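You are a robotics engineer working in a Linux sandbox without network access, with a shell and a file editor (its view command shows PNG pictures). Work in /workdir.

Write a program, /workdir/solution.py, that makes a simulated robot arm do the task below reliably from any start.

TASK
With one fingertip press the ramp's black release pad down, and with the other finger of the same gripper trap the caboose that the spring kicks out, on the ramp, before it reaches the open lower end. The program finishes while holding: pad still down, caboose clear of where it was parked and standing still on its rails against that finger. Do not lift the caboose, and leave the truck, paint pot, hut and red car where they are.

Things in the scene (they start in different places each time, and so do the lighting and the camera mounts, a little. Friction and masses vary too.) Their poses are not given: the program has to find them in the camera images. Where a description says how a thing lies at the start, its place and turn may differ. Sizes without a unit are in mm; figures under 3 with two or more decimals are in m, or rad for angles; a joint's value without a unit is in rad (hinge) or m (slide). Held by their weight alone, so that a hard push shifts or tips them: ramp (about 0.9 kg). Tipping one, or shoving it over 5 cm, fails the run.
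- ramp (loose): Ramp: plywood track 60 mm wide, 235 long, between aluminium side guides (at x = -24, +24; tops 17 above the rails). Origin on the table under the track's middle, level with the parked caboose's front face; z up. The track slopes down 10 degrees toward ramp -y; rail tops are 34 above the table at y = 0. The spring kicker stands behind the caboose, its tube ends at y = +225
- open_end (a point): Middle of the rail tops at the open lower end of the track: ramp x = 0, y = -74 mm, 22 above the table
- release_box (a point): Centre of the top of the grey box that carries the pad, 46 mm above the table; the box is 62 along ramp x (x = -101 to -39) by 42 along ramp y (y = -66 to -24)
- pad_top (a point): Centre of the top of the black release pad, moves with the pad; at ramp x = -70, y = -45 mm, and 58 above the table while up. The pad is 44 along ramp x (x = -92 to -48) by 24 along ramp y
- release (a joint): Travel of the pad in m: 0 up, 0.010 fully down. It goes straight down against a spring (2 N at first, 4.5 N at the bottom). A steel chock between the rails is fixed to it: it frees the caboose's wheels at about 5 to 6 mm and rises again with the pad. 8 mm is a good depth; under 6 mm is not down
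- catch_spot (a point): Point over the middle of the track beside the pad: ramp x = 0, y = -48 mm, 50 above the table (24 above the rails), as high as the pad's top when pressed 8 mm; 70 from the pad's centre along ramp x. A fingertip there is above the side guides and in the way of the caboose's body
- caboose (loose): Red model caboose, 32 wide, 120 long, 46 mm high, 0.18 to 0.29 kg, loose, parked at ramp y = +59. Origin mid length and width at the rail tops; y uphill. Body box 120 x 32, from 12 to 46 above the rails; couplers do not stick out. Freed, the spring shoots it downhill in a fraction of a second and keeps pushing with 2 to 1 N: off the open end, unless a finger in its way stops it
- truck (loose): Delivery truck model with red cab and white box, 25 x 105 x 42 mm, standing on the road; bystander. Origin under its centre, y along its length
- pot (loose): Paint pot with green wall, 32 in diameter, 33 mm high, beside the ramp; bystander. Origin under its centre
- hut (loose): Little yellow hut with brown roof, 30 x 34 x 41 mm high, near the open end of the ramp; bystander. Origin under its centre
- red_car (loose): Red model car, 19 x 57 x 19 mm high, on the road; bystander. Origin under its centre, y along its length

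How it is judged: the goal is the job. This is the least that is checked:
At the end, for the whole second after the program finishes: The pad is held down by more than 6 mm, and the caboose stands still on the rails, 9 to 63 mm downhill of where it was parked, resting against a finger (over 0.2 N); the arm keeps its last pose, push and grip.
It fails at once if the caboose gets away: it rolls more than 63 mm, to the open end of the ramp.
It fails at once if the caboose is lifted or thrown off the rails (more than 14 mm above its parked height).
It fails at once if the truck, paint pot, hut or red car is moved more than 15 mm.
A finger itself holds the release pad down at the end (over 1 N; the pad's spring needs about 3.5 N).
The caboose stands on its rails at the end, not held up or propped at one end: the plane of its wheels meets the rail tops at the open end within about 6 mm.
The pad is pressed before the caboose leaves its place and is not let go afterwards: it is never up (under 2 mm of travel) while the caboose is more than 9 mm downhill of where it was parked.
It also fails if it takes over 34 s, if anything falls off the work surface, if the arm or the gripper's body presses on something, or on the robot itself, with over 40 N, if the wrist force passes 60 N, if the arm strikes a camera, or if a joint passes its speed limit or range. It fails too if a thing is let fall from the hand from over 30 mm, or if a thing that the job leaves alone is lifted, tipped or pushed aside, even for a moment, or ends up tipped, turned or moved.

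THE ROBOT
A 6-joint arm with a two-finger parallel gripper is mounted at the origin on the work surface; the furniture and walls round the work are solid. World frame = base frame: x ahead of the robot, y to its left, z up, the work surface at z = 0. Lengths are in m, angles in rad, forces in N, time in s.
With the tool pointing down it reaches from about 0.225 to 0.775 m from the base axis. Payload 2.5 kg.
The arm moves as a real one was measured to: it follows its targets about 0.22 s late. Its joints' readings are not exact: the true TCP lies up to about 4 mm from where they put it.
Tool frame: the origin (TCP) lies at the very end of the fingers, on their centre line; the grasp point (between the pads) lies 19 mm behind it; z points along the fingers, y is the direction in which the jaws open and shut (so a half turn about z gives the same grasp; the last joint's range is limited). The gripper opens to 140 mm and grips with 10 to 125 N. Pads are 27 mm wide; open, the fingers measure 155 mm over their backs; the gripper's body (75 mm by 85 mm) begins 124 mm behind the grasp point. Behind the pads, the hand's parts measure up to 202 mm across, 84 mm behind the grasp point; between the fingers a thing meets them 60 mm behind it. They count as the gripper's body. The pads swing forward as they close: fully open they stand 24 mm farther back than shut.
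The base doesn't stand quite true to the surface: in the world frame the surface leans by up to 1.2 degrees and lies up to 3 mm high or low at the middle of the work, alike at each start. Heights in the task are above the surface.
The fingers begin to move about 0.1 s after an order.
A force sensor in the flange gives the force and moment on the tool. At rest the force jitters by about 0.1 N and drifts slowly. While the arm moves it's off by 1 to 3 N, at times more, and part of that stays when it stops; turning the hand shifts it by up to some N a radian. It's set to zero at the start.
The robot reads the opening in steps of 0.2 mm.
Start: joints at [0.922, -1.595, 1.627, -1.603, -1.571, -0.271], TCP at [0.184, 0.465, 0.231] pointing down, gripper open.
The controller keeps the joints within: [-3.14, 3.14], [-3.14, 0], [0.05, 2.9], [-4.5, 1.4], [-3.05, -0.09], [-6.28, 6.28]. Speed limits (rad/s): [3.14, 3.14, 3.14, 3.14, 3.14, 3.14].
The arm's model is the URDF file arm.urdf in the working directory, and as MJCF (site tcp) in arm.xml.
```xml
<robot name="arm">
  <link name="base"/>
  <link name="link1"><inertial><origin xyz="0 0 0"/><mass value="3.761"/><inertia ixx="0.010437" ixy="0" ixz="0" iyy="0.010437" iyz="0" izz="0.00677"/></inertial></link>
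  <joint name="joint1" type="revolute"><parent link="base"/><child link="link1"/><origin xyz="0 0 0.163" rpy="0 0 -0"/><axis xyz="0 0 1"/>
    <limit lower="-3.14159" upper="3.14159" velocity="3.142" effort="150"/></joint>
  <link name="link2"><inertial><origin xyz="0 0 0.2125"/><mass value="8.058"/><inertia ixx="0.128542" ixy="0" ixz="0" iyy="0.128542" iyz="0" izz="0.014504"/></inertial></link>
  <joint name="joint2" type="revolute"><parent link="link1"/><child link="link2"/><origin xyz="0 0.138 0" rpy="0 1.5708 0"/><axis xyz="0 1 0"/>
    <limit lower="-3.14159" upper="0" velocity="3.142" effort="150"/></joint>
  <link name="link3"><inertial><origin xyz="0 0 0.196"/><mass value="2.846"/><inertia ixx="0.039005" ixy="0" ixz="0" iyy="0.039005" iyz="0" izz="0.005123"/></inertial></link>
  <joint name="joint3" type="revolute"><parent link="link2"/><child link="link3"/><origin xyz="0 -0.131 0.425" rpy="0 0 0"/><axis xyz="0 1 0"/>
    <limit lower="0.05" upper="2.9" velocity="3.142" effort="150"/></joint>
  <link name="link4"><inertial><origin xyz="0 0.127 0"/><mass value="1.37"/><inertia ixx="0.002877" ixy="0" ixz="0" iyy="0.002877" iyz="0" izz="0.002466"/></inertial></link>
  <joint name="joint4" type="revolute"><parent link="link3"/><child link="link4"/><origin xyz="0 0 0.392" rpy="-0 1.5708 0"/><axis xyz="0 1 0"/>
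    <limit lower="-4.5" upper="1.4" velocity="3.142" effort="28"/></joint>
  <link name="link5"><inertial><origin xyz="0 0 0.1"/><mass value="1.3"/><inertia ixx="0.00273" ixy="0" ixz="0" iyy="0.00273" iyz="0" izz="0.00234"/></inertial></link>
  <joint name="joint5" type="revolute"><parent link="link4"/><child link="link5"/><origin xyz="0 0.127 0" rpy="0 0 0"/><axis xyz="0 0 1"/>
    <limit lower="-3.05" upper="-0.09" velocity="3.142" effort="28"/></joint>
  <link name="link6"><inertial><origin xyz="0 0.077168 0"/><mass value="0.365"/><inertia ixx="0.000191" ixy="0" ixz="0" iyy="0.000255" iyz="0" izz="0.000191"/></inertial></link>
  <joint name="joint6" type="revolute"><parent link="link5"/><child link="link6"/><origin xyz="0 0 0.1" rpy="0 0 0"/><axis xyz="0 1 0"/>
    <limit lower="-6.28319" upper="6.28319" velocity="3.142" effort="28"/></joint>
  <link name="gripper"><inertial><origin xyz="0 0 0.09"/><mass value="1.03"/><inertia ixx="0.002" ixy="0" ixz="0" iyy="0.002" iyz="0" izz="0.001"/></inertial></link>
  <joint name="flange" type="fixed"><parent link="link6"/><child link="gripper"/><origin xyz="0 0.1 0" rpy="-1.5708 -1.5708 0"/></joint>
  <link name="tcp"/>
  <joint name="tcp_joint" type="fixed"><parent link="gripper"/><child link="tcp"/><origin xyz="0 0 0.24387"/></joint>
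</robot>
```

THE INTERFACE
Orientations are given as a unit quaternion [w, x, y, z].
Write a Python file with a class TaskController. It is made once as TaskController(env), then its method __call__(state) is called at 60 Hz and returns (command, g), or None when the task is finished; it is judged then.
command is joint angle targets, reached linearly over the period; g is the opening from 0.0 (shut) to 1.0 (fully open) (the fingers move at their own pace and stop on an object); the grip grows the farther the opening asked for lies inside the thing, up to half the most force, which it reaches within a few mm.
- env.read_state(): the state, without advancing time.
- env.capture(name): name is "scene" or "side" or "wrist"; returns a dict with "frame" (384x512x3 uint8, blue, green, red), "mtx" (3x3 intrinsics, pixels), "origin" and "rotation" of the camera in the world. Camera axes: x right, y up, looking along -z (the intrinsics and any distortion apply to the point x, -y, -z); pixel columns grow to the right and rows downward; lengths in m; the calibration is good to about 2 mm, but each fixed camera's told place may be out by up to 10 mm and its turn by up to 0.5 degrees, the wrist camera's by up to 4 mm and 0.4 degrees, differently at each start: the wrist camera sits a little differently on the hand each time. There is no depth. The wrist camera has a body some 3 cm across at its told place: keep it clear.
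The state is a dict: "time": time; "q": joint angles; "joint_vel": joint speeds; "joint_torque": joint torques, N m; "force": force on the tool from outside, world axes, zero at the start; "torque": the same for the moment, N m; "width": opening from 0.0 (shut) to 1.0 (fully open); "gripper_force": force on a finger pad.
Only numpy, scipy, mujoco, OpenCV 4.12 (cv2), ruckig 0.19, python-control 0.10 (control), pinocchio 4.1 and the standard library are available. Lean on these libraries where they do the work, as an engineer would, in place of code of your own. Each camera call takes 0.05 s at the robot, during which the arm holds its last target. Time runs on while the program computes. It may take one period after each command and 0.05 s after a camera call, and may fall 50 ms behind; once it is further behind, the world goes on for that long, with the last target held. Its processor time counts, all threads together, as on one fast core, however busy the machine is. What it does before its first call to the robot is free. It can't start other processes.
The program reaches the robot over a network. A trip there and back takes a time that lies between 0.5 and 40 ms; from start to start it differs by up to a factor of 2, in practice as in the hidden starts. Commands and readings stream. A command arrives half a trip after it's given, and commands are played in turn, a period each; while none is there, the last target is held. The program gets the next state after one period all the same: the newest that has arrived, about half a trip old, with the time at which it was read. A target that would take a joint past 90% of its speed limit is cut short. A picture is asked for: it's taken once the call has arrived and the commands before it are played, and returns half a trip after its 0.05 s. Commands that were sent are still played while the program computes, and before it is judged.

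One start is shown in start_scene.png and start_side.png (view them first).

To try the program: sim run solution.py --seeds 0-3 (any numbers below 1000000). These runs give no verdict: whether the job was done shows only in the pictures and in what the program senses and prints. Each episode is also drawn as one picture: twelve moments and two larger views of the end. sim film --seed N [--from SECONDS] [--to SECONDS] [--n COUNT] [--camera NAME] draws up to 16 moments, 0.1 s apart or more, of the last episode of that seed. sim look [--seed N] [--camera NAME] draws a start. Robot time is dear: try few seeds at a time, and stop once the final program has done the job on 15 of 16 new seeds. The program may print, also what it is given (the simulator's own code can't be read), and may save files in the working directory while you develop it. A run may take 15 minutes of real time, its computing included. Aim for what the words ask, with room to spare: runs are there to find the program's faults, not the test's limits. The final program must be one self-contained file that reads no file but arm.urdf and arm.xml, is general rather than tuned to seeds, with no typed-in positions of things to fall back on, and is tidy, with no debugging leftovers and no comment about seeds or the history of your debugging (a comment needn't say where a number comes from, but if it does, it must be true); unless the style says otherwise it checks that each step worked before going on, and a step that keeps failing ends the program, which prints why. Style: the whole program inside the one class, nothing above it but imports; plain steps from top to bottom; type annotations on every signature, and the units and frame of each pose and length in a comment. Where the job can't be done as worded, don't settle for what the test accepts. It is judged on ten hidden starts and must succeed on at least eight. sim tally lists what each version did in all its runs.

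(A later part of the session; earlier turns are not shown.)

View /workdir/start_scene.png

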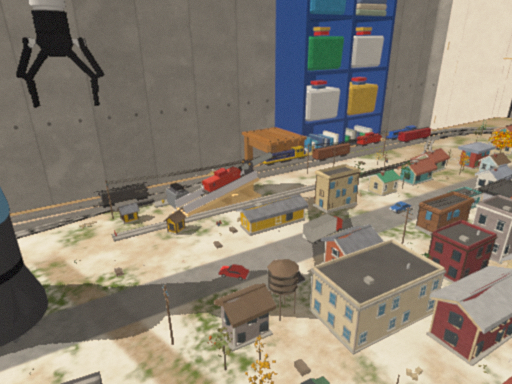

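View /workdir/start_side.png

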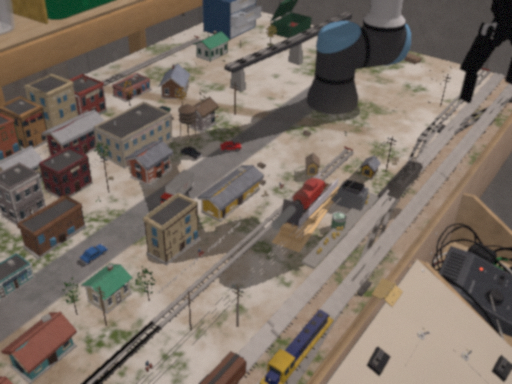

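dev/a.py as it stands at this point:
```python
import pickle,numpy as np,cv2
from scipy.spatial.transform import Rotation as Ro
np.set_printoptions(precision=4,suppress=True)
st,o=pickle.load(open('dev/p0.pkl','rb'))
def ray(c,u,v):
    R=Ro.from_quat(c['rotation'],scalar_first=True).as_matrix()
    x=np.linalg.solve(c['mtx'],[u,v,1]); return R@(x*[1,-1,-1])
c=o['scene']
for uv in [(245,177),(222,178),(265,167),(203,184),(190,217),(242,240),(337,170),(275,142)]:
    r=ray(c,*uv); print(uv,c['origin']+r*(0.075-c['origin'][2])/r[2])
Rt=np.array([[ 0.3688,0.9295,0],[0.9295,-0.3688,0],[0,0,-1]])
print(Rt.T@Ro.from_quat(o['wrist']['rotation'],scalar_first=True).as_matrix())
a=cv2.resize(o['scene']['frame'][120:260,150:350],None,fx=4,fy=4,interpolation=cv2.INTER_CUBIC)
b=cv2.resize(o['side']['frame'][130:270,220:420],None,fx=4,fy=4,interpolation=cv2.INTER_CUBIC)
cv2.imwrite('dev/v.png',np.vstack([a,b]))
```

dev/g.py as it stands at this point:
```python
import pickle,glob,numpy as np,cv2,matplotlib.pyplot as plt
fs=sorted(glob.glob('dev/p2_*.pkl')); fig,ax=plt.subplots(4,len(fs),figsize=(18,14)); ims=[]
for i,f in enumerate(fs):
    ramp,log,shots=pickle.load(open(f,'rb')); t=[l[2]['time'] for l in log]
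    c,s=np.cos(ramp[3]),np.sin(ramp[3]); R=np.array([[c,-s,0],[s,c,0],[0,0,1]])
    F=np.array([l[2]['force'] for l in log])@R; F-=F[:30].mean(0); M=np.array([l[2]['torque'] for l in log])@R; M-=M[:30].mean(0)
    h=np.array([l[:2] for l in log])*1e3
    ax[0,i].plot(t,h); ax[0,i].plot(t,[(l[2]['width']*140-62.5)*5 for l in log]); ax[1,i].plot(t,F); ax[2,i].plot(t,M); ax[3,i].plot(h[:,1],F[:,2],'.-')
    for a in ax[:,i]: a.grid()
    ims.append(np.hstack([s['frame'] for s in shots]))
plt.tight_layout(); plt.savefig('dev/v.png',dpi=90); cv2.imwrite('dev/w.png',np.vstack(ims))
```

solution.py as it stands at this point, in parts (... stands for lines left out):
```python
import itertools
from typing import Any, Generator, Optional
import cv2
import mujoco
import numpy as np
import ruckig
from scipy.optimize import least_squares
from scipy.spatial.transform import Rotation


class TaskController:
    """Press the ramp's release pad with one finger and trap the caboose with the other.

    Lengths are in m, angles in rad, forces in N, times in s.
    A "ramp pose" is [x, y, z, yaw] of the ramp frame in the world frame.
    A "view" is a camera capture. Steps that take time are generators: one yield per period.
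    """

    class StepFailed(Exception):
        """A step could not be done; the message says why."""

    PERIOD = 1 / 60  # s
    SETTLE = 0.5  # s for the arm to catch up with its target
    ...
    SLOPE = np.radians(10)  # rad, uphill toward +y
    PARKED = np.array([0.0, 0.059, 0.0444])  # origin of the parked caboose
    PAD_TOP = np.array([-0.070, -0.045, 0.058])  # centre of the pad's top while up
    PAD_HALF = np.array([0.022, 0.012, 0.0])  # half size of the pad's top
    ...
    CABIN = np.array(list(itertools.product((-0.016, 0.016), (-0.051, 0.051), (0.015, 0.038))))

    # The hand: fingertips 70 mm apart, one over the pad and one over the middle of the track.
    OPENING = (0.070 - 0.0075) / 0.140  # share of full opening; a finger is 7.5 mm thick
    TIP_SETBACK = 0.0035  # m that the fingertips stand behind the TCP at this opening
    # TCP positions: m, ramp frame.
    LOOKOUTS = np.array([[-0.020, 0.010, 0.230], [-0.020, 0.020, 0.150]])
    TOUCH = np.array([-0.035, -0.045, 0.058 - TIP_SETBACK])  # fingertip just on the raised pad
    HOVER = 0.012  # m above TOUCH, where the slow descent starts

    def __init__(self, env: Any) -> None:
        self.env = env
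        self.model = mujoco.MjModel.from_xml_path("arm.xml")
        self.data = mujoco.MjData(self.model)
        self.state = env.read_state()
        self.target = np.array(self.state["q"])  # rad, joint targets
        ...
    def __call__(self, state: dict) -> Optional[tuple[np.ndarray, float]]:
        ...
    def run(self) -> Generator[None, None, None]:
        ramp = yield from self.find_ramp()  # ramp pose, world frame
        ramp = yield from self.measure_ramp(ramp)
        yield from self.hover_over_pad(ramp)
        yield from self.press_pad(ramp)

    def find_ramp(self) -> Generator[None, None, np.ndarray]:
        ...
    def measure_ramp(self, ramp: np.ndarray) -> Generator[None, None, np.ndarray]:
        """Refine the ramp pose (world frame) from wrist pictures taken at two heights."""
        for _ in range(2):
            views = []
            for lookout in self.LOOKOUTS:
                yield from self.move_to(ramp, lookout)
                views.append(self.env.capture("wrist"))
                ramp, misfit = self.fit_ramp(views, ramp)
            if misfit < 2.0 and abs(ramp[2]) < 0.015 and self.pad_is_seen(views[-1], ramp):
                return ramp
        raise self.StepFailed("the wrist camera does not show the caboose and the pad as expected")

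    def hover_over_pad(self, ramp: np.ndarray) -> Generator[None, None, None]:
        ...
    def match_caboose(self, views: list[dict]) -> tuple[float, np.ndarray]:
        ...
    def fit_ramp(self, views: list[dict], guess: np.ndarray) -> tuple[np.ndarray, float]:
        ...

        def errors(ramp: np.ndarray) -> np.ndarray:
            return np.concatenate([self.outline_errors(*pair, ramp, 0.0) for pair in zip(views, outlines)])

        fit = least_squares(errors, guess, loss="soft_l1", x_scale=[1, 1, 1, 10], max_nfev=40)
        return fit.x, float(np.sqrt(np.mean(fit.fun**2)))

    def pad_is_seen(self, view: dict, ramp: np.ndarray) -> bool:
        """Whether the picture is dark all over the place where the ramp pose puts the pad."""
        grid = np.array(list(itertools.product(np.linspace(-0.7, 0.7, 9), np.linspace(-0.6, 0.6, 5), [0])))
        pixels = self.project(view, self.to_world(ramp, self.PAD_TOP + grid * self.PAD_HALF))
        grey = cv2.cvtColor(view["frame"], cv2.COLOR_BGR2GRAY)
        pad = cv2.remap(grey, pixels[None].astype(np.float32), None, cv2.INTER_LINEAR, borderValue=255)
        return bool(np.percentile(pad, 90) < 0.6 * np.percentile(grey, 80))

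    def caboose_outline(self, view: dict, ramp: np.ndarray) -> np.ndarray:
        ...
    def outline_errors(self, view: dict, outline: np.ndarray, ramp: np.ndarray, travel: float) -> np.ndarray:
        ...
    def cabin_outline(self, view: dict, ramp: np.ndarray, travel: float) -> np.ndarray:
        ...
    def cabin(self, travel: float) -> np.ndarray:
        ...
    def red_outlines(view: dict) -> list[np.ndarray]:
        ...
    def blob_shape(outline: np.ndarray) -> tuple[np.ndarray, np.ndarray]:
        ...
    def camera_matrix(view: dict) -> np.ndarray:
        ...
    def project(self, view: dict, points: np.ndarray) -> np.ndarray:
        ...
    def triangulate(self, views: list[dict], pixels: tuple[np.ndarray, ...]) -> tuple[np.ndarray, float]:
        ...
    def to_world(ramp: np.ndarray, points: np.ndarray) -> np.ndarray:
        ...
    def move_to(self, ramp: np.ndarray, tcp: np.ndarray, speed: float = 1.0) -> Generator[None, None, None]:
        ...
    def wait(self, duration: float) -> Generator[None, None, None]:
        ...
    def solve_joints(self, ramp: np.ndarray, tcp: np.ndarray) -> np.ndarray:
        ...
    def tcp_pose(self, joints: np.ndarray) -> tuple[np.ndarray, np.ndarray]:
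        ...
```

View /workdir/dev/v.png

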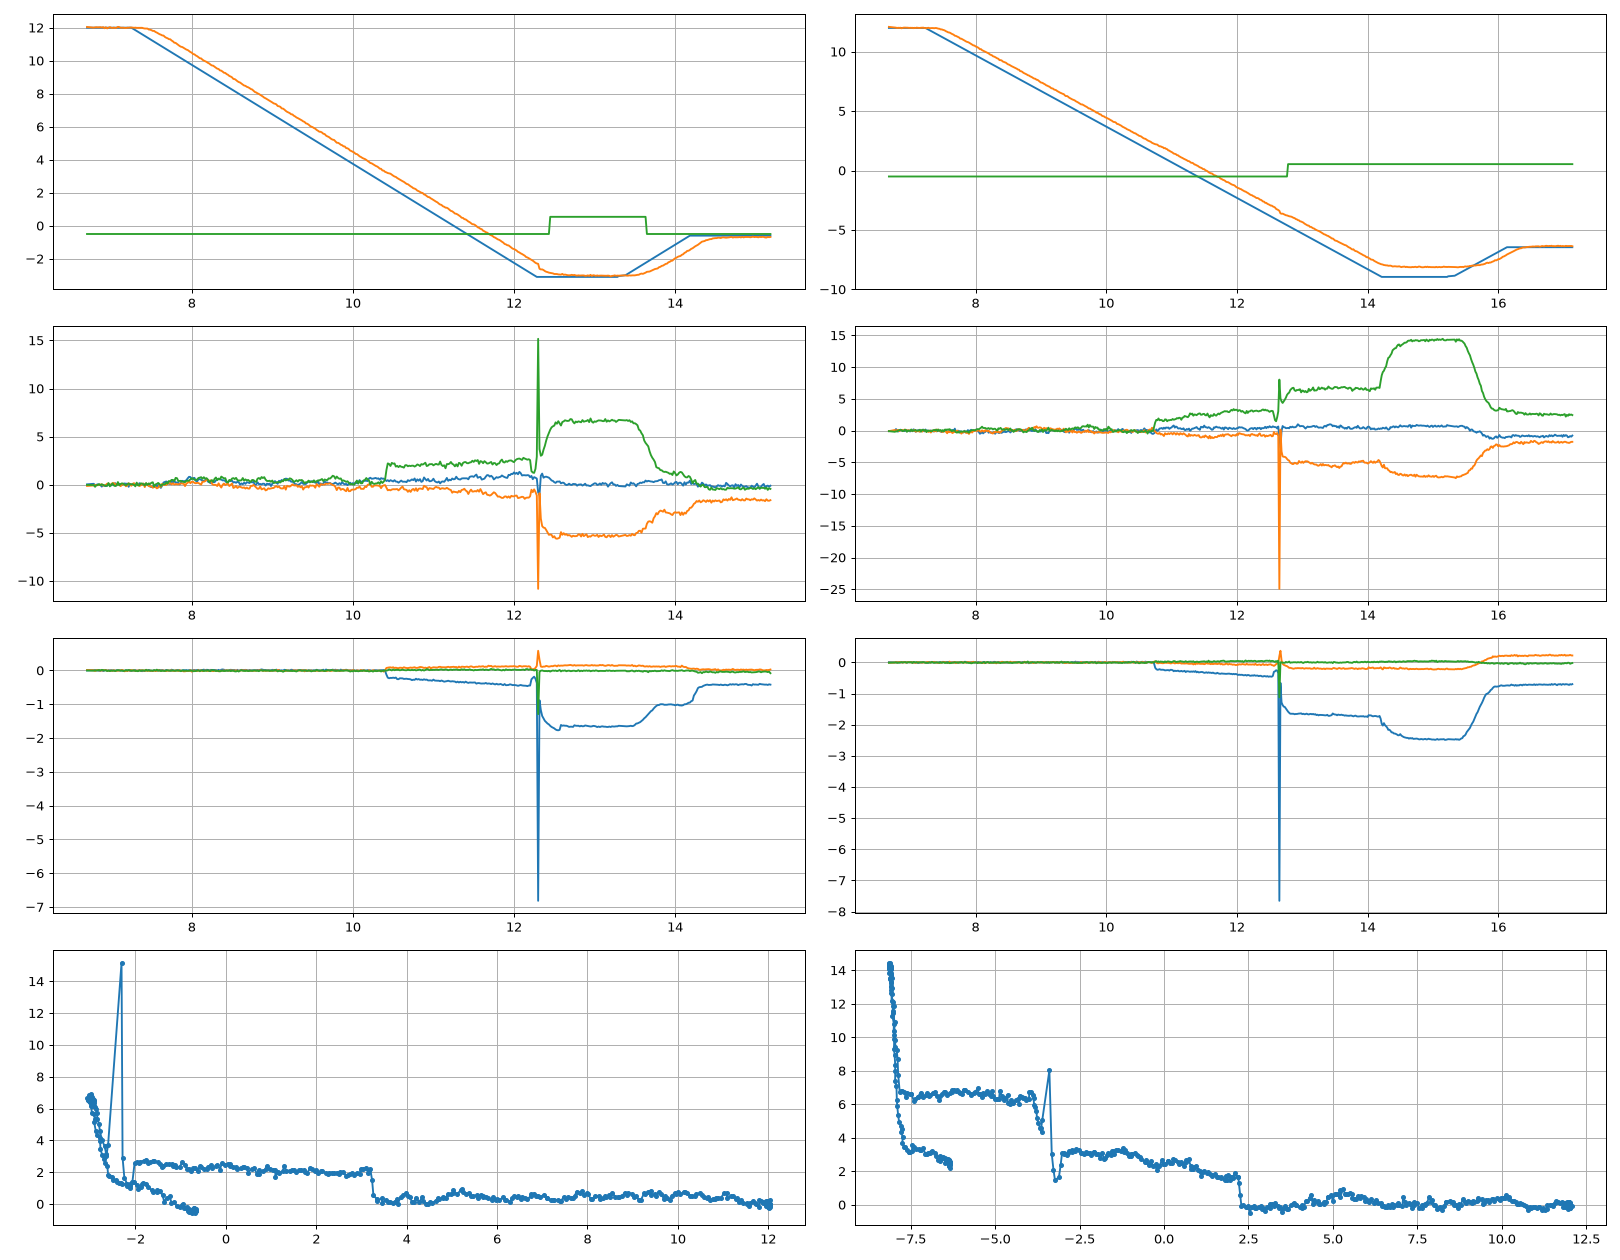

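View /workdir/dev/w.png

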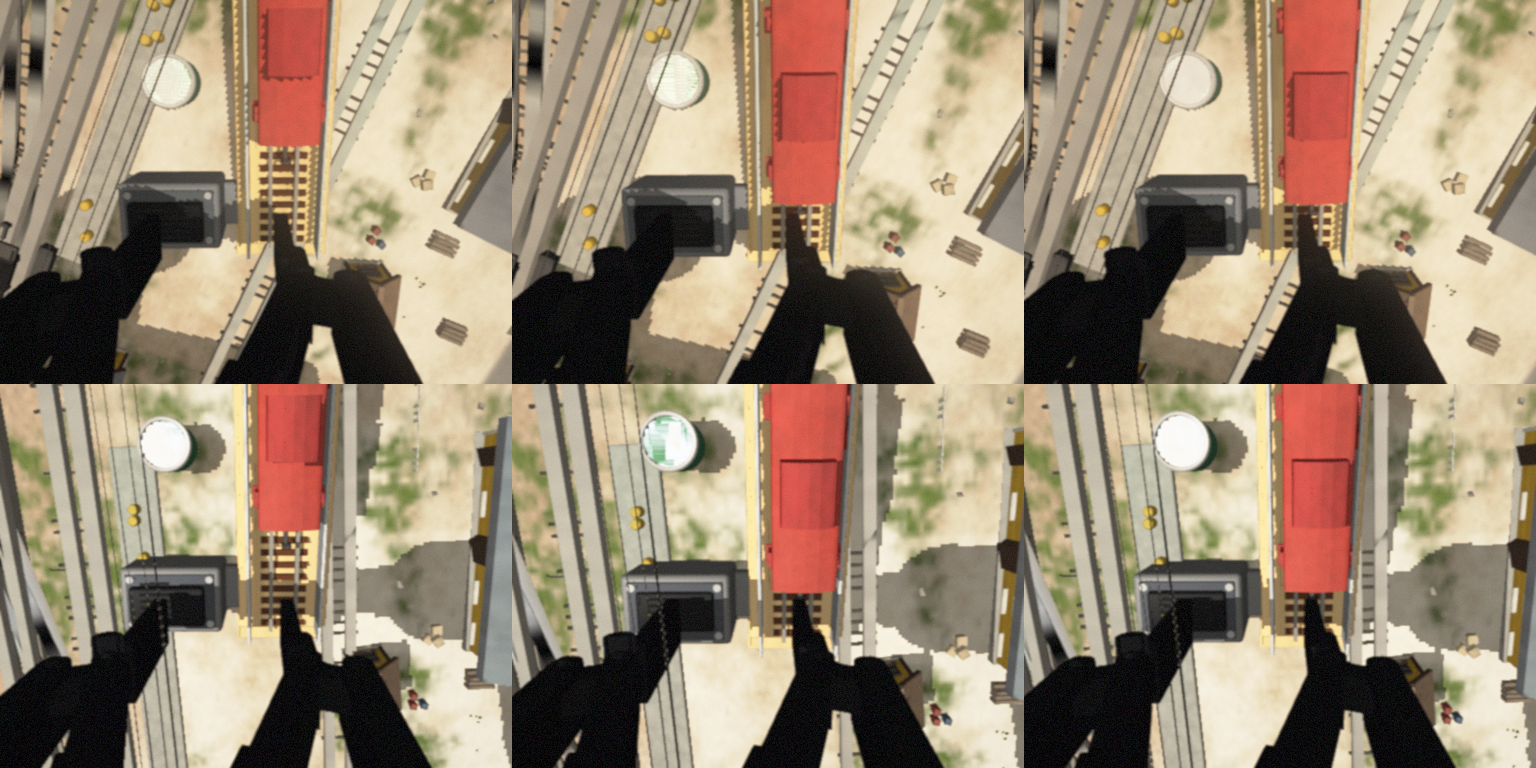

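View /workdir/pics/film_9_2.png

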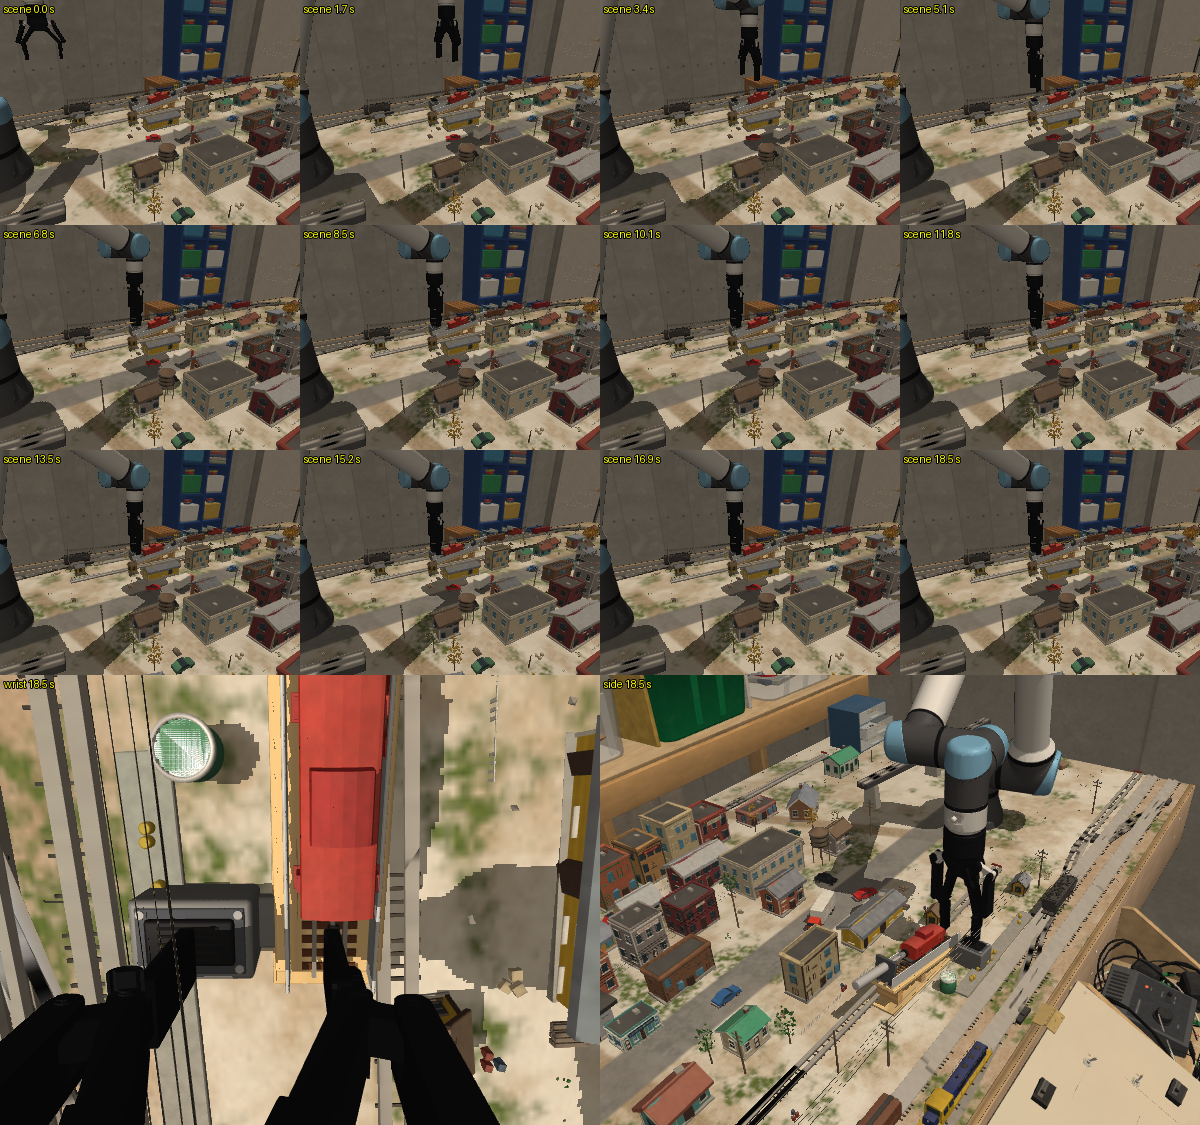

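```bash
cd /workdir; cat > dev/press.txt <<'E'
    def release_caboose(self, ramp: np.ndarray, unloaded: np.ndarray) -> Generator[None, None, float]:
        """Sink slowly until the freed caboose strikes the catching finger.

        `unloaded` is the force reading before contact (N, ramp axes).
        Returns the TCP height (m, ramp frame) at which the other finger first met the pad.
        """
        heights, forces = [], []  # m, ramp frame; N, ramp axes
        start = self.TOUCH[2] + self.HOVER
        for height in np.arange(start, self.TOUCH[2] - self.SEARCH_DEPTH, -self.PRESS_SPEED * self.PERIOD):
            self.target = self.solve_joints(ramp, np.append(self.TOUCH[:2], height))
            yield
            heights.append(self.tcp_height(ramp))
            forces.append(self.force(ramp) - unloaded)
            recent = np.array(forces[-20:])
            if np.median(recent[-7:, 2]) > self.BLOCKED_FORCE:
                raise self.StepFailed("a finger met something rigid before the caboose was felt")
            if np.median(recent[:, 1]) - recent[-1, 1] > self.STRIKE_FORCE:
                touch_height = self.find_touch(np.array(heights), np.array(forces)[:, 2])
                if touch_height is not None:
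                    return touch_height
        raise self.StepFailed("the caboose did not strike the finger")

    def press_home(self, ramp: np.ndarray, touch_height: float) -> Generator[None, None, None]:
        """Press on to the holding depth below `touch_height` (m, ramp frame)."""
        yield from self.move_to(ramp, np.append(self.TOUCH[:2], touch_height - self.HOLD_DEPTH), speed=0.02)

    def check_hold(self, ramp: np.ndarray, unloaded: np.ndarray, touch_height: float) -> Generator[None, None, None]:
        """Confirm that the pad is down and that the caboose stands still against the finger."""
        for _ in range(3):
            travel_before = self.caboose_travel(ramp)  # m downhill of parked
            load = (yield from self.mean_force(ramp)) - unloaded  # N, ramp axes
            travel = self.caboose_travel(ramp)
            depth = touch_height - self.tcp_height(ramp)  # m of pad travel
            summary = (
                f"pad down {depth * 1000:.1f} mm, caboose {travel * 1000:.1f} mm downhill, "
                f"hand pushed up {load[2]:.1f} N and downhill {-load[1]:.1f} N"
            )
            pad_held = depth > 0.007 and load[2] > 2.0
            trapped = 0.015 < travel < 0.055 and abs(travel - travel_before) < 0.0007 and -load[1] > 0.5
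            if pad_held and trapped:
                print(f"Holding: {summary}")
                return
        raise self.StepFailed(f"the hold could not be confirmed: {summary}")

    # ---------------------------------------------------------------- feeling

    def find_touch(self, heights: np.ndarray, lift: np.ndarray) -> Optional[float]:
        """TCP height (m, ramp frame) where the pad spring's preload stepped up the upward force (N).

        The chock lets go 5 to 6 mm down, so the step is sought about that far above the last height.
        """
        span = 6  # samples averaged on each side of the step
        above = heights - heights[-1]
        candidates = [i for i in range(span, len(heights) - span) if 0.0035 < above[i] < 0.008]
        rises = [lift[i : i + span].mean() - lift[i - span : i].mean() for i in candidates]
        if not rises or max(rises) < self.TOUCH_FORCE:
            return None
        return float(heights[candidates[np.argmax(rises)]])

    def mean_force(self, ramp: np.ndarray) -> Generator[None, None, np.ndarray]:
        """Force reading (N, ramp axes) averaged over half a second at rest."""
        readings = []
        for _ in self.wait(0.5):
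            yield
            readings.append(self.force(ramp))
        return np.mean(readings, axis=0)

    def force(self, ramp: np.ndarray) -> np.ndarray:
        """Latest force reading (N, ramp axes)."""
        return Rotation.from_euler("z", -ramp[3]).apply(self.state["force"])

    def tcp_height(self, ramp: np.ndarray) -> float:
        """Latest height of the TCP (m, ramp frame)."""
        return float(self.tcp_pose(self.state["q"])[0][2] - ramp[2])
E
python - <<'E'
s=open('solution.py').read()
s=s.replace("    #PRESS\n",open('dev/press.txt').read())
s=s.replace("""        yield from self.press_pad(ramp)
""","""        unloaded = yield from self.mean_force(ramp)  # N, ramp axes
        touch_height = yield from self.release_caboose(ramp, unloaded)  # m, ramp frame
        yield from self.press_home(ramp, touch_height)
        yield from self.check_hold(ramp, unloaded, touch_height)
""")
s=s.replace("""    HOVER = 0.012  # m above TOUCH, where the slow descent starts
""","""
    # The press.
    HOVER = 0.015  # m above TOUCH, where the slow descent starts
    SEARCH_DEPTH = 0.016  # m below TOUCH, where it is given up
    PRESS_SPEED = 0.003  # m/s
    HOLD_DEPTH = 0.0085  # m below the felt touch
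    TOUCH_FORCE = 0.9  # N, least upward step that counts as meeting the pad
    STRIKE_FORCE = 2.0  # N, least downhill jump that counts as the caboose's strike
    BLOCKED_FORCE = 12.0  # N upward, well above what the pad's spring gives
""")
s=s.replace("""    def pad_is_seen(""","""    def caboose_travel(self, ramp: np.ndarray) -> float:
        \"\"\"How far (m) the caboose stands downhill of where it was parked, from a new wrist picture.\"\"\"
        view = self.env.capture("wrist")
        outline = self.caboose_outline(view, ramp)

        def errors(travel: np.ndarray) -> np.ndarray:
            return self.outline_errors(view, outline, ramp, travel[0])

        return float(least_squares(errors, [0.03], loss="soft_l1", x_scale=0.01, max_nfev=40).x[0])

    def pad_is_seen(""")
open('solution.py','w').write(s)
E
cat > dev/h.py <<'E'
import sys,pickle,glob,types,numpy as np; sys.path.insert(0,'.')
from solution import TaskController as T
t=T.__new__(T)
for f in sorted(glob.glob('dev/p2_*.pkl')):
    ramp,log,shots=pickle.load(open(f,'rb'))
    for s in shots:
        t.env=types.SimpleNamespace(capture=lambda n:s); print(t.caboose_travel(ramp))
    H=[];F=[]
    for h,hm,st in log[30:]:
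        t.state=st; H.append(hm); F.append(t.force(ramp)); r=np.array(F[-20:])
        if np.median(r[:,1])-r[-1,1]>2: print('strike',hm,t.find_touch(np.array(H),np.array(F)[:,2])); break
E
python dev/h.py
# logging wrapper: same program, plus a record of what it sensed
cat > dev/logtail.txt <<'E'

import pickle
_Base=TaskController
class TaskController(_Base):
    def __init__(s,env):
        s.log=[]; s.shots=[]; outer=s
        class E:
            def read_state(e): return env.read_state()
            def capture(e,n):
                c=env.capture(n); outer.shots.append((n,c)); return c
        super().__init__(E()); s.info={}
    def match_caboose(s,v):
        r=super().match_caboose(v); print('match',round(r[0],2),r[1].round(3)); return r
    def fit_ramp(s,v,g):
        r=super().fit_ramp(v,g); print('fit',r[0].round(4),round(r[1],2)); s.info['ramp']=r[0]; return r
    def find_touch(s,h,l):
        r=super().find_touch(h,l); print('touch',r and (round((r-s.TOUCH[2])*1e3,2),round((r-h[-1])*1e3,2))); return r
    def __call__(s,st):
        s.log.append(st); r=super().__call__(st)
        if r is None:
            s.env.capture('scene'); s.env.capture('side')
            pickle.dump((s.info,s.log,s.shots),open('dev/p3_%d.pkl'%(s.info['ramp'][0]*1e5),'wb'))
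        return r
E
cat solution.py dev/logtail.txt > dev/probe3.py
```

```bash
cd /workdir; sim run dev/probe3.py --seeds 6-9
```

```text
-0.0013288283444100838
0.02847124340088123
0.0288960765634426
strike -0.0023087975348722034 0.0032339849586076053
0.03238167324333081
0.029784431003400034
0.0302612117508816
strike -0.0033926186269766997 0.002253694365843835
```

```text
seed 6: ran (18.37 s)
  peaks (forces smoothed over 0.04 s; joint_speed as a share of its limit): {'wrist_N': 8.04, 'joint_speed': 0.31}
  printed:
    match 0.19 [ 0.505  0.19   0.    -1.396]
    fit [ 0.4962  0.1786  0.0024 -1.4738] 1.05
    fit [ 0.4963  0.1787  0.0021 -1.4731] 1.35
    touch (np.float64(-1.23), np.float64(5.57))
    Holding: pad down 8.3 mm, caboose 26.6 mm downhill, hand pushed up 6.6 N and downhill 3.8 N
seed 7: ran (17.36 s)
  peaks (forces smoothed over 0.04 s; joint_speed as a share of its limit): {'wrist_N': 7.66, 'joint_speed': 0.31}
  printed:
    match 0.21 [ 0.525  0.144  0.    -1.396]
    fit [ 5.2210e-01  1.5370e-01 -1.3000e-03 -1.5505e+00] 1.24
    fit [ 5.223e-01  1.540e-01 -1.200e-03 -1.549e+00] 1.41
    touch (np.float64(2.03), np.float64(5.63))
    Holding: pad down 8.3 mm, caboose 27.2 mm downhill, hand pushed up 4.5 N and downhill 4.9 N
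seed 8: ran (17.68 s)
  peaks (forces smoothed over 0.04 s; joint_speed as a share of its limit): {'wrist_N': 6.86, 'joint_speed': 0.31}
  printed:
    match 0.44 [ 0.485  0.149  0.    -1.134]
    fit [ 4.842e-01  1.665e-01  5.000e-04 -1.251e+00] 1.15
    fit [ 4.841e-01  1.669e-01 -2.000e-04 -1.249e+00] 1.39
    touch (np.float64(1.18), np.float64(5.88))
    Holding: pad down 8.4 mm, caboose 27.2 mm downhill, hand pushed up 5.6 N and downhill 3.8 N
seed 9: ran (16.76 s)
  peaks (forces smoothed over 0.04 s; joint_speed as a share of its limit): {'wrist_N': 7.15, 'joint_speed': 0.3}
  printed:
    match 0.21 [ 0.567  0.21   0.    -1.484]
    fit [ 0.5604  0.2068 -0.0045 -1.6318] 1.16
    fit [ 0.5603  0.2071 -0.0028 -1.6299] 1.42
    touch (np.float64(3.41), np.float64(5.61))
    Holding: pad down 8.2 mm, caboose 26.9 mm downhill, hand pushed up 5.6 N and downhill 3.8 N
seed 6 drawn, picture: /workdir/pics/film_13_6.png
seed 7 drawn, picture: /workdir/pics/film_13_7.png
seed 8 drawn, picture: /workdir/pics/film_13_8.png
seed 9 drawn, picture: /workdir/pics/film_13_9.png
4 run
```

```bash
cd /workdir; python - <<'E'
s=open('solution.py').read()
s=s.replace("""        return float(least_squares(errors, [0.03], loss="soft_l1", x_scale=0.01, max_nfev=40).x[0])""",
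"""        # Start uphill of parked: the seen front edge then lies outside the model and pulls it along.
        return float(least_squares(errors, [-0.01], loss="soft_l1", x_scale=0.01, max_nfev=40).x[0])""")
s=s.replace("misfit < 2.0","misfit < 2.5")
open('solution.py','w').write(s)
E
python dev/h.py
cat > dev/i.py <<'E'
import sys,pickle,glob,numpy as np,cv2,matplotlib.pyplot as plt; sys.path.insert(0,'.')
from solution import TaskController as T
t=T.__new__(T)
fs=sorted(glob.glob('dev/p3_*.pkl')); fig,ax=plt.subplots(len(fs),1,figsize=(14,10)); rows=[]
for a,f in zip(ax,fs):
    info,log,shots=pickle.load(open(f,'rb')); ramp=info['ramp']; F=[]
    for st in log: t.state=st; F.append(t.force(ramp))
    tt=np.array([s['time'] for s in log]); F=np.array(F); F-=F[(tt>7)&(tt<7.4)].mean(0); a.plot(tt,F); a.set_xlim(6,18); a.grid()
    def crop(c,tr,w):
        p=t.project(c,t.to_world(ramp,np.array([[0,.02,.05]])))[0].astype(int)
        return cv2.resize(c['frame'][p[1]-w*2//3:p[1]+w*2//3,p[0]-w:p[0]+w],(480,320),interpolation=cv2.INTER_CUBIC)
    rows.append(np.hstack([crop(shots[0][1],0,48),crop(shots[-2][1],0,48),crop(shots[1][1],0,66),crop(shots[-1][1],0,66)]))
plt.tight_layout(); plt.savefig('dev/v.png',dpi=90); cv2.imwrite('dev/w.png',np.vstack(rows))
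E
python dev/i.py
```

View /workdir/dev/v.png

View /workdir/dev/w.png

View /workdir/pics/film_13_8.png

```text
-0.0013288283444100838
0.028471243385440288
0.028896076569262647
strike -0.0023087975348722034 0.0032339849586076053
-0.0007157654211423044
0.029784431004991185
0.030261211741272248
strike -0.0033926186269766997 0.002253694365843835
```

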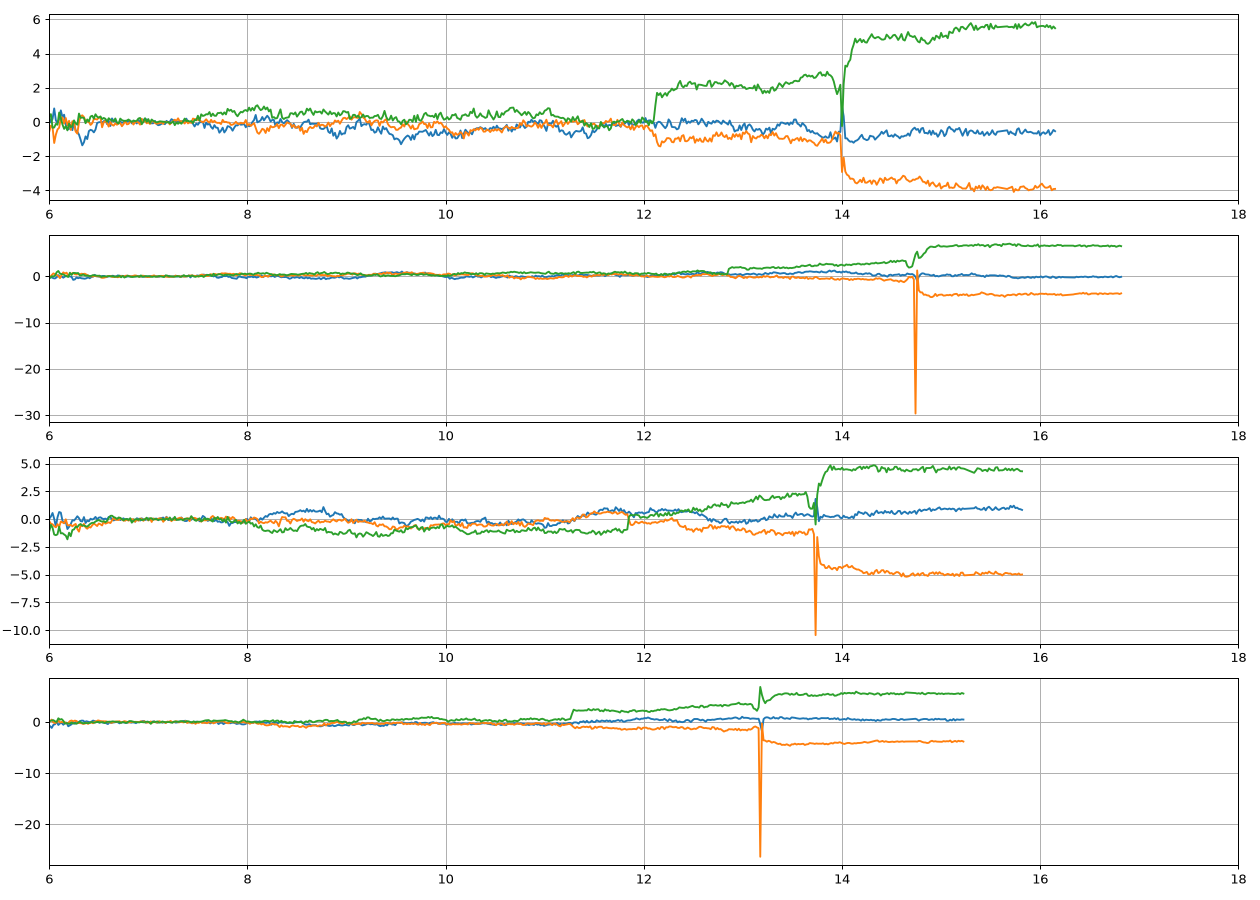

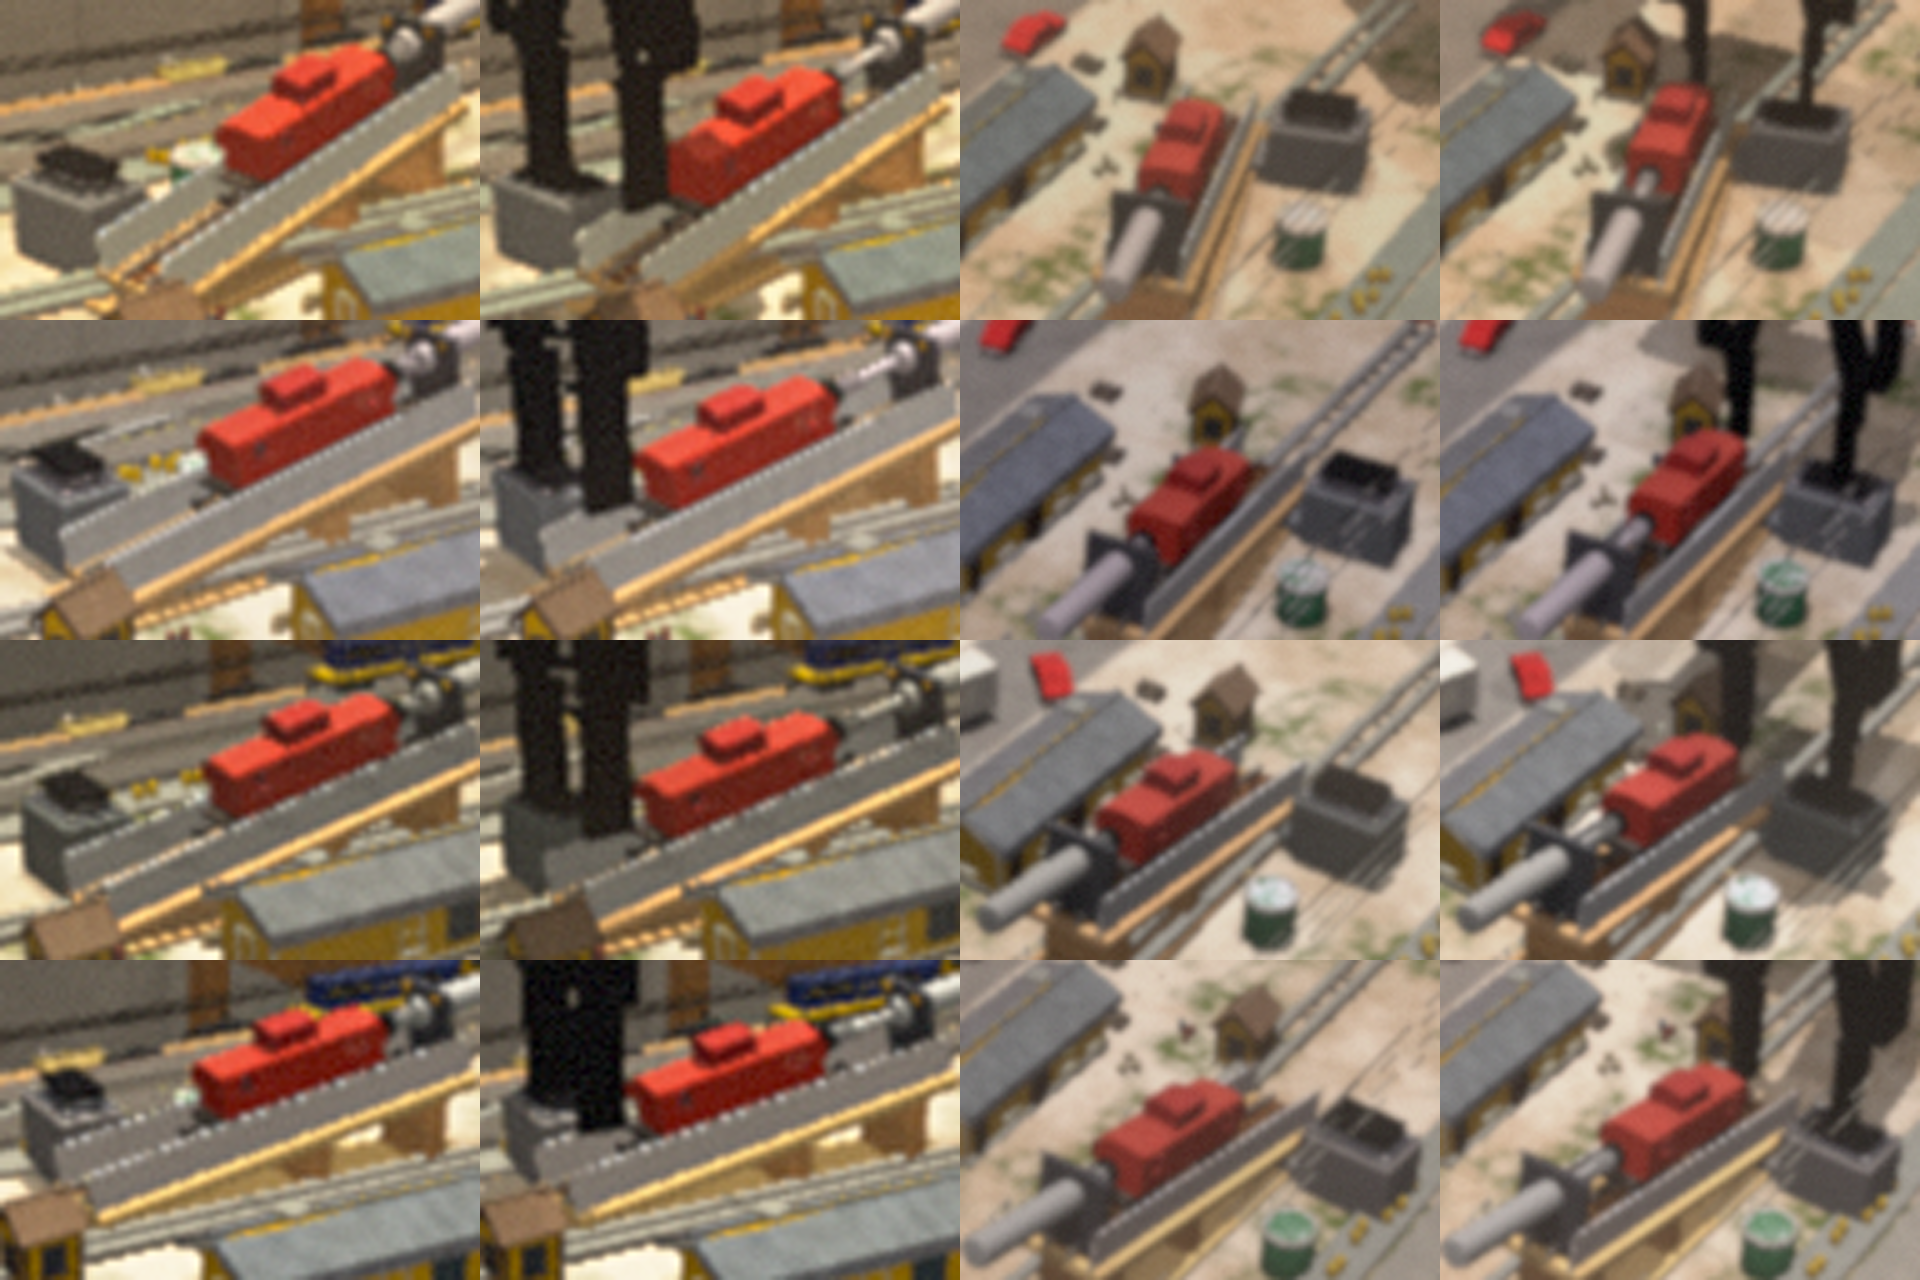

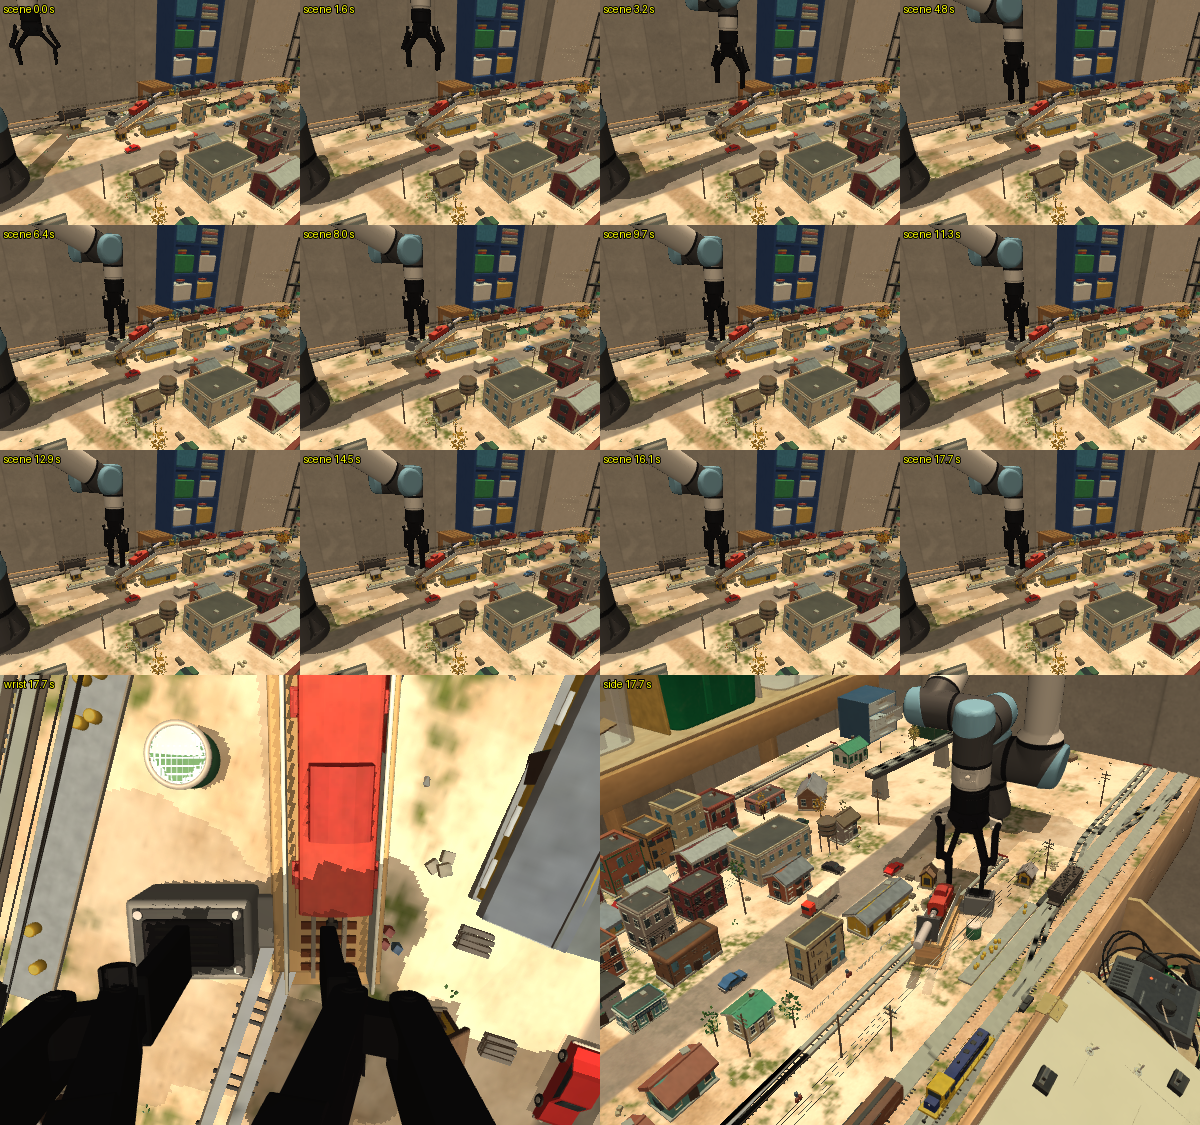

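```bash
cd /workdir; cat > dev/j.py <<'E'
import sys,pickle,glob,numpy as np,matplotlib.pyplot as plt
from scipy.spatial.transform import Rotation as Ro
for f in sorted(glob.glob('dev/p3_*.pkl')):
    info,log,shots=pickle.load(open(f,'rb')); ramp=info['ramp']
    tt=np.array([s['time'] for s in log]); M=Ro.from_euler('z',-ramp[3]).apply([s['torque'] for s in log]); M-=M[(tt>7)&(tt<7.4)].mean(0); plt.plot(tt,M[:,0])
plt.xlim(6,17); plt.ylim(-2.2,.3); plt.grid(); plt.savefig('dev/v.png',dpi=150)
E
python dev/j.py
```

View /workdir/dev/v.png

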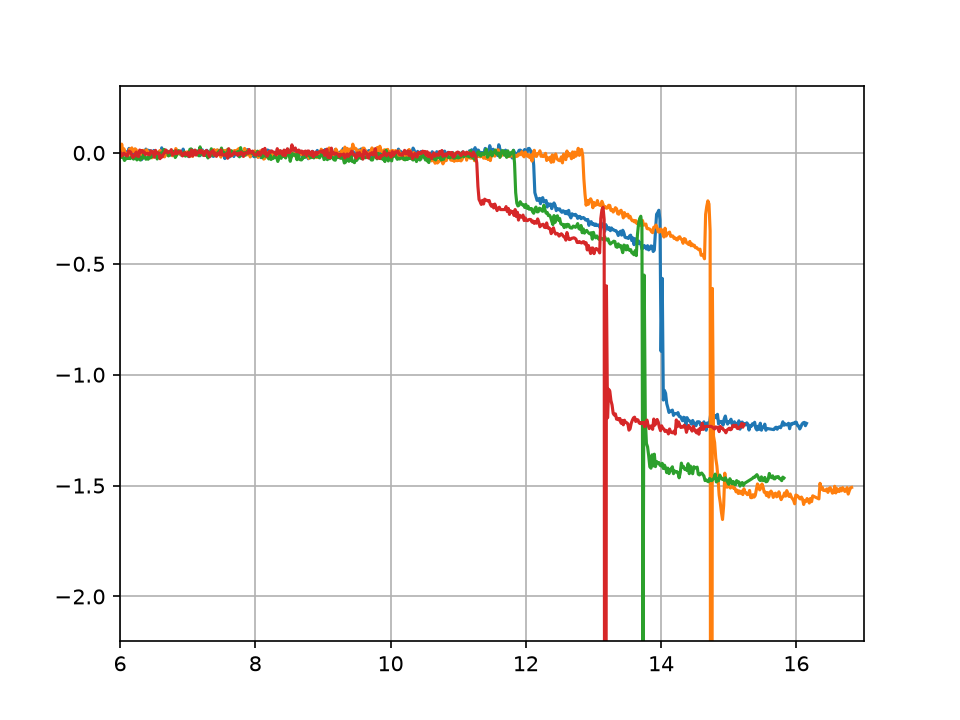

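```bash
cd /workdir; python - <<'E'
s=open('solution.py').read()
def R(a,b):
    global s
    assert a in s,a
    s=s.replace(a,b)
R("    STRIKE_FORCE = 2.0  # N, least downhill jump that counts as the caboose's strike\n",
  "    STRIKE_MOMENT = 0.4  # N m about ramp x, least jump that counts as the caboose's strike\n")
R("TOUCH_FORCE = 0.9","TOUCH_FORCE = 0.7")
R("0.0035 < above[i] < 0.008","0.004 < above[i] < 0.0075")
R("""    A "view" is""","""    A "wrench" is force (N) then moment (N m) on the tool, in the ramp frame's axes.
    A "view" is""")
R("unloaded = yield from self.mean_force(ramp)  # N, ramp axes","unloaded = yield from self.mean_wrench(ramp)")
R("`unloaded` is the force reading before contact (N, ramp axes).","`unloaded` is the wrench read before contact.")
R("heights, forces = [], []  # m, ramp frame; N, ramp axes","heights, wrenches = [], []  # heights of the TCP: m, ramp frame")
R("forces.append(self.force(ramp) - unloaded)","wrenches.append(self.wrench(ramp) - unloaded)")
R("np.array(forces[-20:])","np.array(wrenches[-20:])")
R("if np.median(recent[:, 1]) - recent[-1, 1] > self.STRIKE_FORCE:","if np.median(recent[:, 3]) - recent[-1, 3] > self.STRIKE_MOMENT:")
R("np.array(forces)[:, 2]","np.array(wrenches)[:, 2]")
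R("(yield from self.mean_force(ramp)) - unloaded  # N, ramp axes","(yield from self.mean_wrench(ramp)) - unloaded")
R("def mean_force(","def mean_wrench(")
R('"""Force reading (N, ramp axes) averaged','"""Wrench averaged')
R("readings.append(self.force(ramp))","readings.append(self.wrench(ramp))")
R("def force(","def wrench(")
R('"""Latest force reading (N, ramp axes)."""','"""Latest wrench reading."""')
R('.apply(self.state["force"])','.apply([self.state["force"], self.state["torque"]]).ravel()')
open('solution.py','w').write(s)
E
cat > dev/k.py <<'E'
import sys,pickle,glob,numpy as np; sys.path.insert(0,'.')
from solution import TaskController as T
t=T.__new__(T); import mujoco; t.model=mujoco.MjModel.from_xml_path('arm.xml'); t.data=mujoco.MjData(t.model)
for f in sorted(glob.glob('dev/p3_*.pkl')):
    info,log,shots=pickle.load(open(f,'rb')); ramp=info['ramp']; H=[];W=[];J=[]
    for st in log:
        if st['time']<7.3: continue
        t.state=st; H.append(t.tcp_height(ramp)); W.append(t.wrench(ramp)); r=np.array(W[-20:]); j=np.median(r[:,3])-r[-1,3]
        if j>t.STRIKE_MOMENT: print('max before',round(max(J),2),'strike',round(j,2),'depth',t.find_touch(np.array(H),np.array(W)[:,2])-H[-1]); break
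        J.append(j)
E
python dev/k.py && sim run solution.py --seeds 100-107
```

```text
max before 0.23 strike 0.47 depth 0.00563626372782014
max before 0.22 strike 7.27 depth 0.005565523113784915
max before 0.23 strike 1.84 depth 0.005630509090041647
max before 0.22 strike 6.99 depth 0.005607031859947292
seed 100: ran (17.15 s)
  peaks (forces smoothed over 0.04 s; joint_speed as a share of its limit): {'wrist_N': 8.48, 'joint_speed': 0.31}
  printed:
    Holding: pad down 8.4 mm, caboose 28.9 mm downhill, hand pushed up 5.8 N and downhill 5.7 N
seed 101: ran (17.64 s)
  peaks (forces smoothed over 0.04 s; joint_speed as a share of its limit): {'wrist_N': 8.57, 'joint_speed': 0.31}
  printed:
    Holding: pad down 8.4 mm, caboose 28.2 mm downhill, hand pushed up 7.2 N and downhill 6.1 N
seed 102: ran (16.65 s)
  peaks (forces smoothed over 0.04 s; joint_speed as a share of its limit): {'wrist_N': 7.97, 'joint_speed': 0.31}
  printed:
    Holding: pad down 8.4 mm, caboose 24.6 mm downhill, hand pushed up 6.2 N and downhill 5.2 N
seed 103: ran (16.05 s)
  peaks (forces smoothed over 0.04 s; joint_speed as a share of its limit): {'wrist_N': 7.39, 'joint_speed': 0.31}
  printed:
    Holding: pad down 8.4 mm, caboose 28.7 mm downhill, hand pushed up 5.7 N and downhill 4.4 N
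seed 104: ran (16.97 s)
  peaks (forces smoothed over 0.04 s; joint_speed as a share of its limit): {'wrist_N': 7.83, 'joint_speed': 0.31}
  printed:
    Holding: pad down 8.4 mm, caboose 28.6 mm downhill, hand pushed up 6.0 N and downhill 4.6 N
seed 105: ran (17.27 s)
  peaks (forces smoothed over 0.04 s; joint_speed as a share of its limit): {'wrist_N': 7.22, 'joint_speed': 0.31}
  printed:
    Holding: pad down 8.4 mm, caboose 26.0 mm downhill, hand pushed up 6.0 N and downhill 5.0 N
seed 106: ran (17.8 s)
  peaks (forces smoothed over 0.04 s; joint_speed as a share of its limit): {'wrist_N': 6.55, 'joint_speed': 0.31}
  printed:
    Holding: pad down 8.3 mm, caboose 25.6 mm downhill, hand pushed up 5.5 N and downhill 3.4 N
seed 107: ran (16.61 s)
  peaks (forces smoothed over 0.04 s; joint_speed as a share of its limit): {'wrist_N': 8.76, 'joint_speed': 0.3}
  printed:
    Holding: pad down 8.4 mm, caboose 26.5 mm downhill, hand pushed up 7.3 N and downhill 5.0 N
seed 100 drawn, picture: /workdir/pics/film_21_100.png
seed 101 drawn, picture: /workdir/pics/film_21_101.png
seed 102 drawn, picture: /workdir/pics/film_21_102.png
seed 103 drawn, picture: /workdir/pics/film_21_103.png
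seed 104 drawn, picture: /workdir/pics/film_21_104.png
seed 105 drawn, picture: /workdir/pics/film_21_105.png
seed 106 drawn, picture: /workdir/pics/film_21_106.png
seed 107 drawn, picture: /workdir/pics/film_21_107.png
8 run
```

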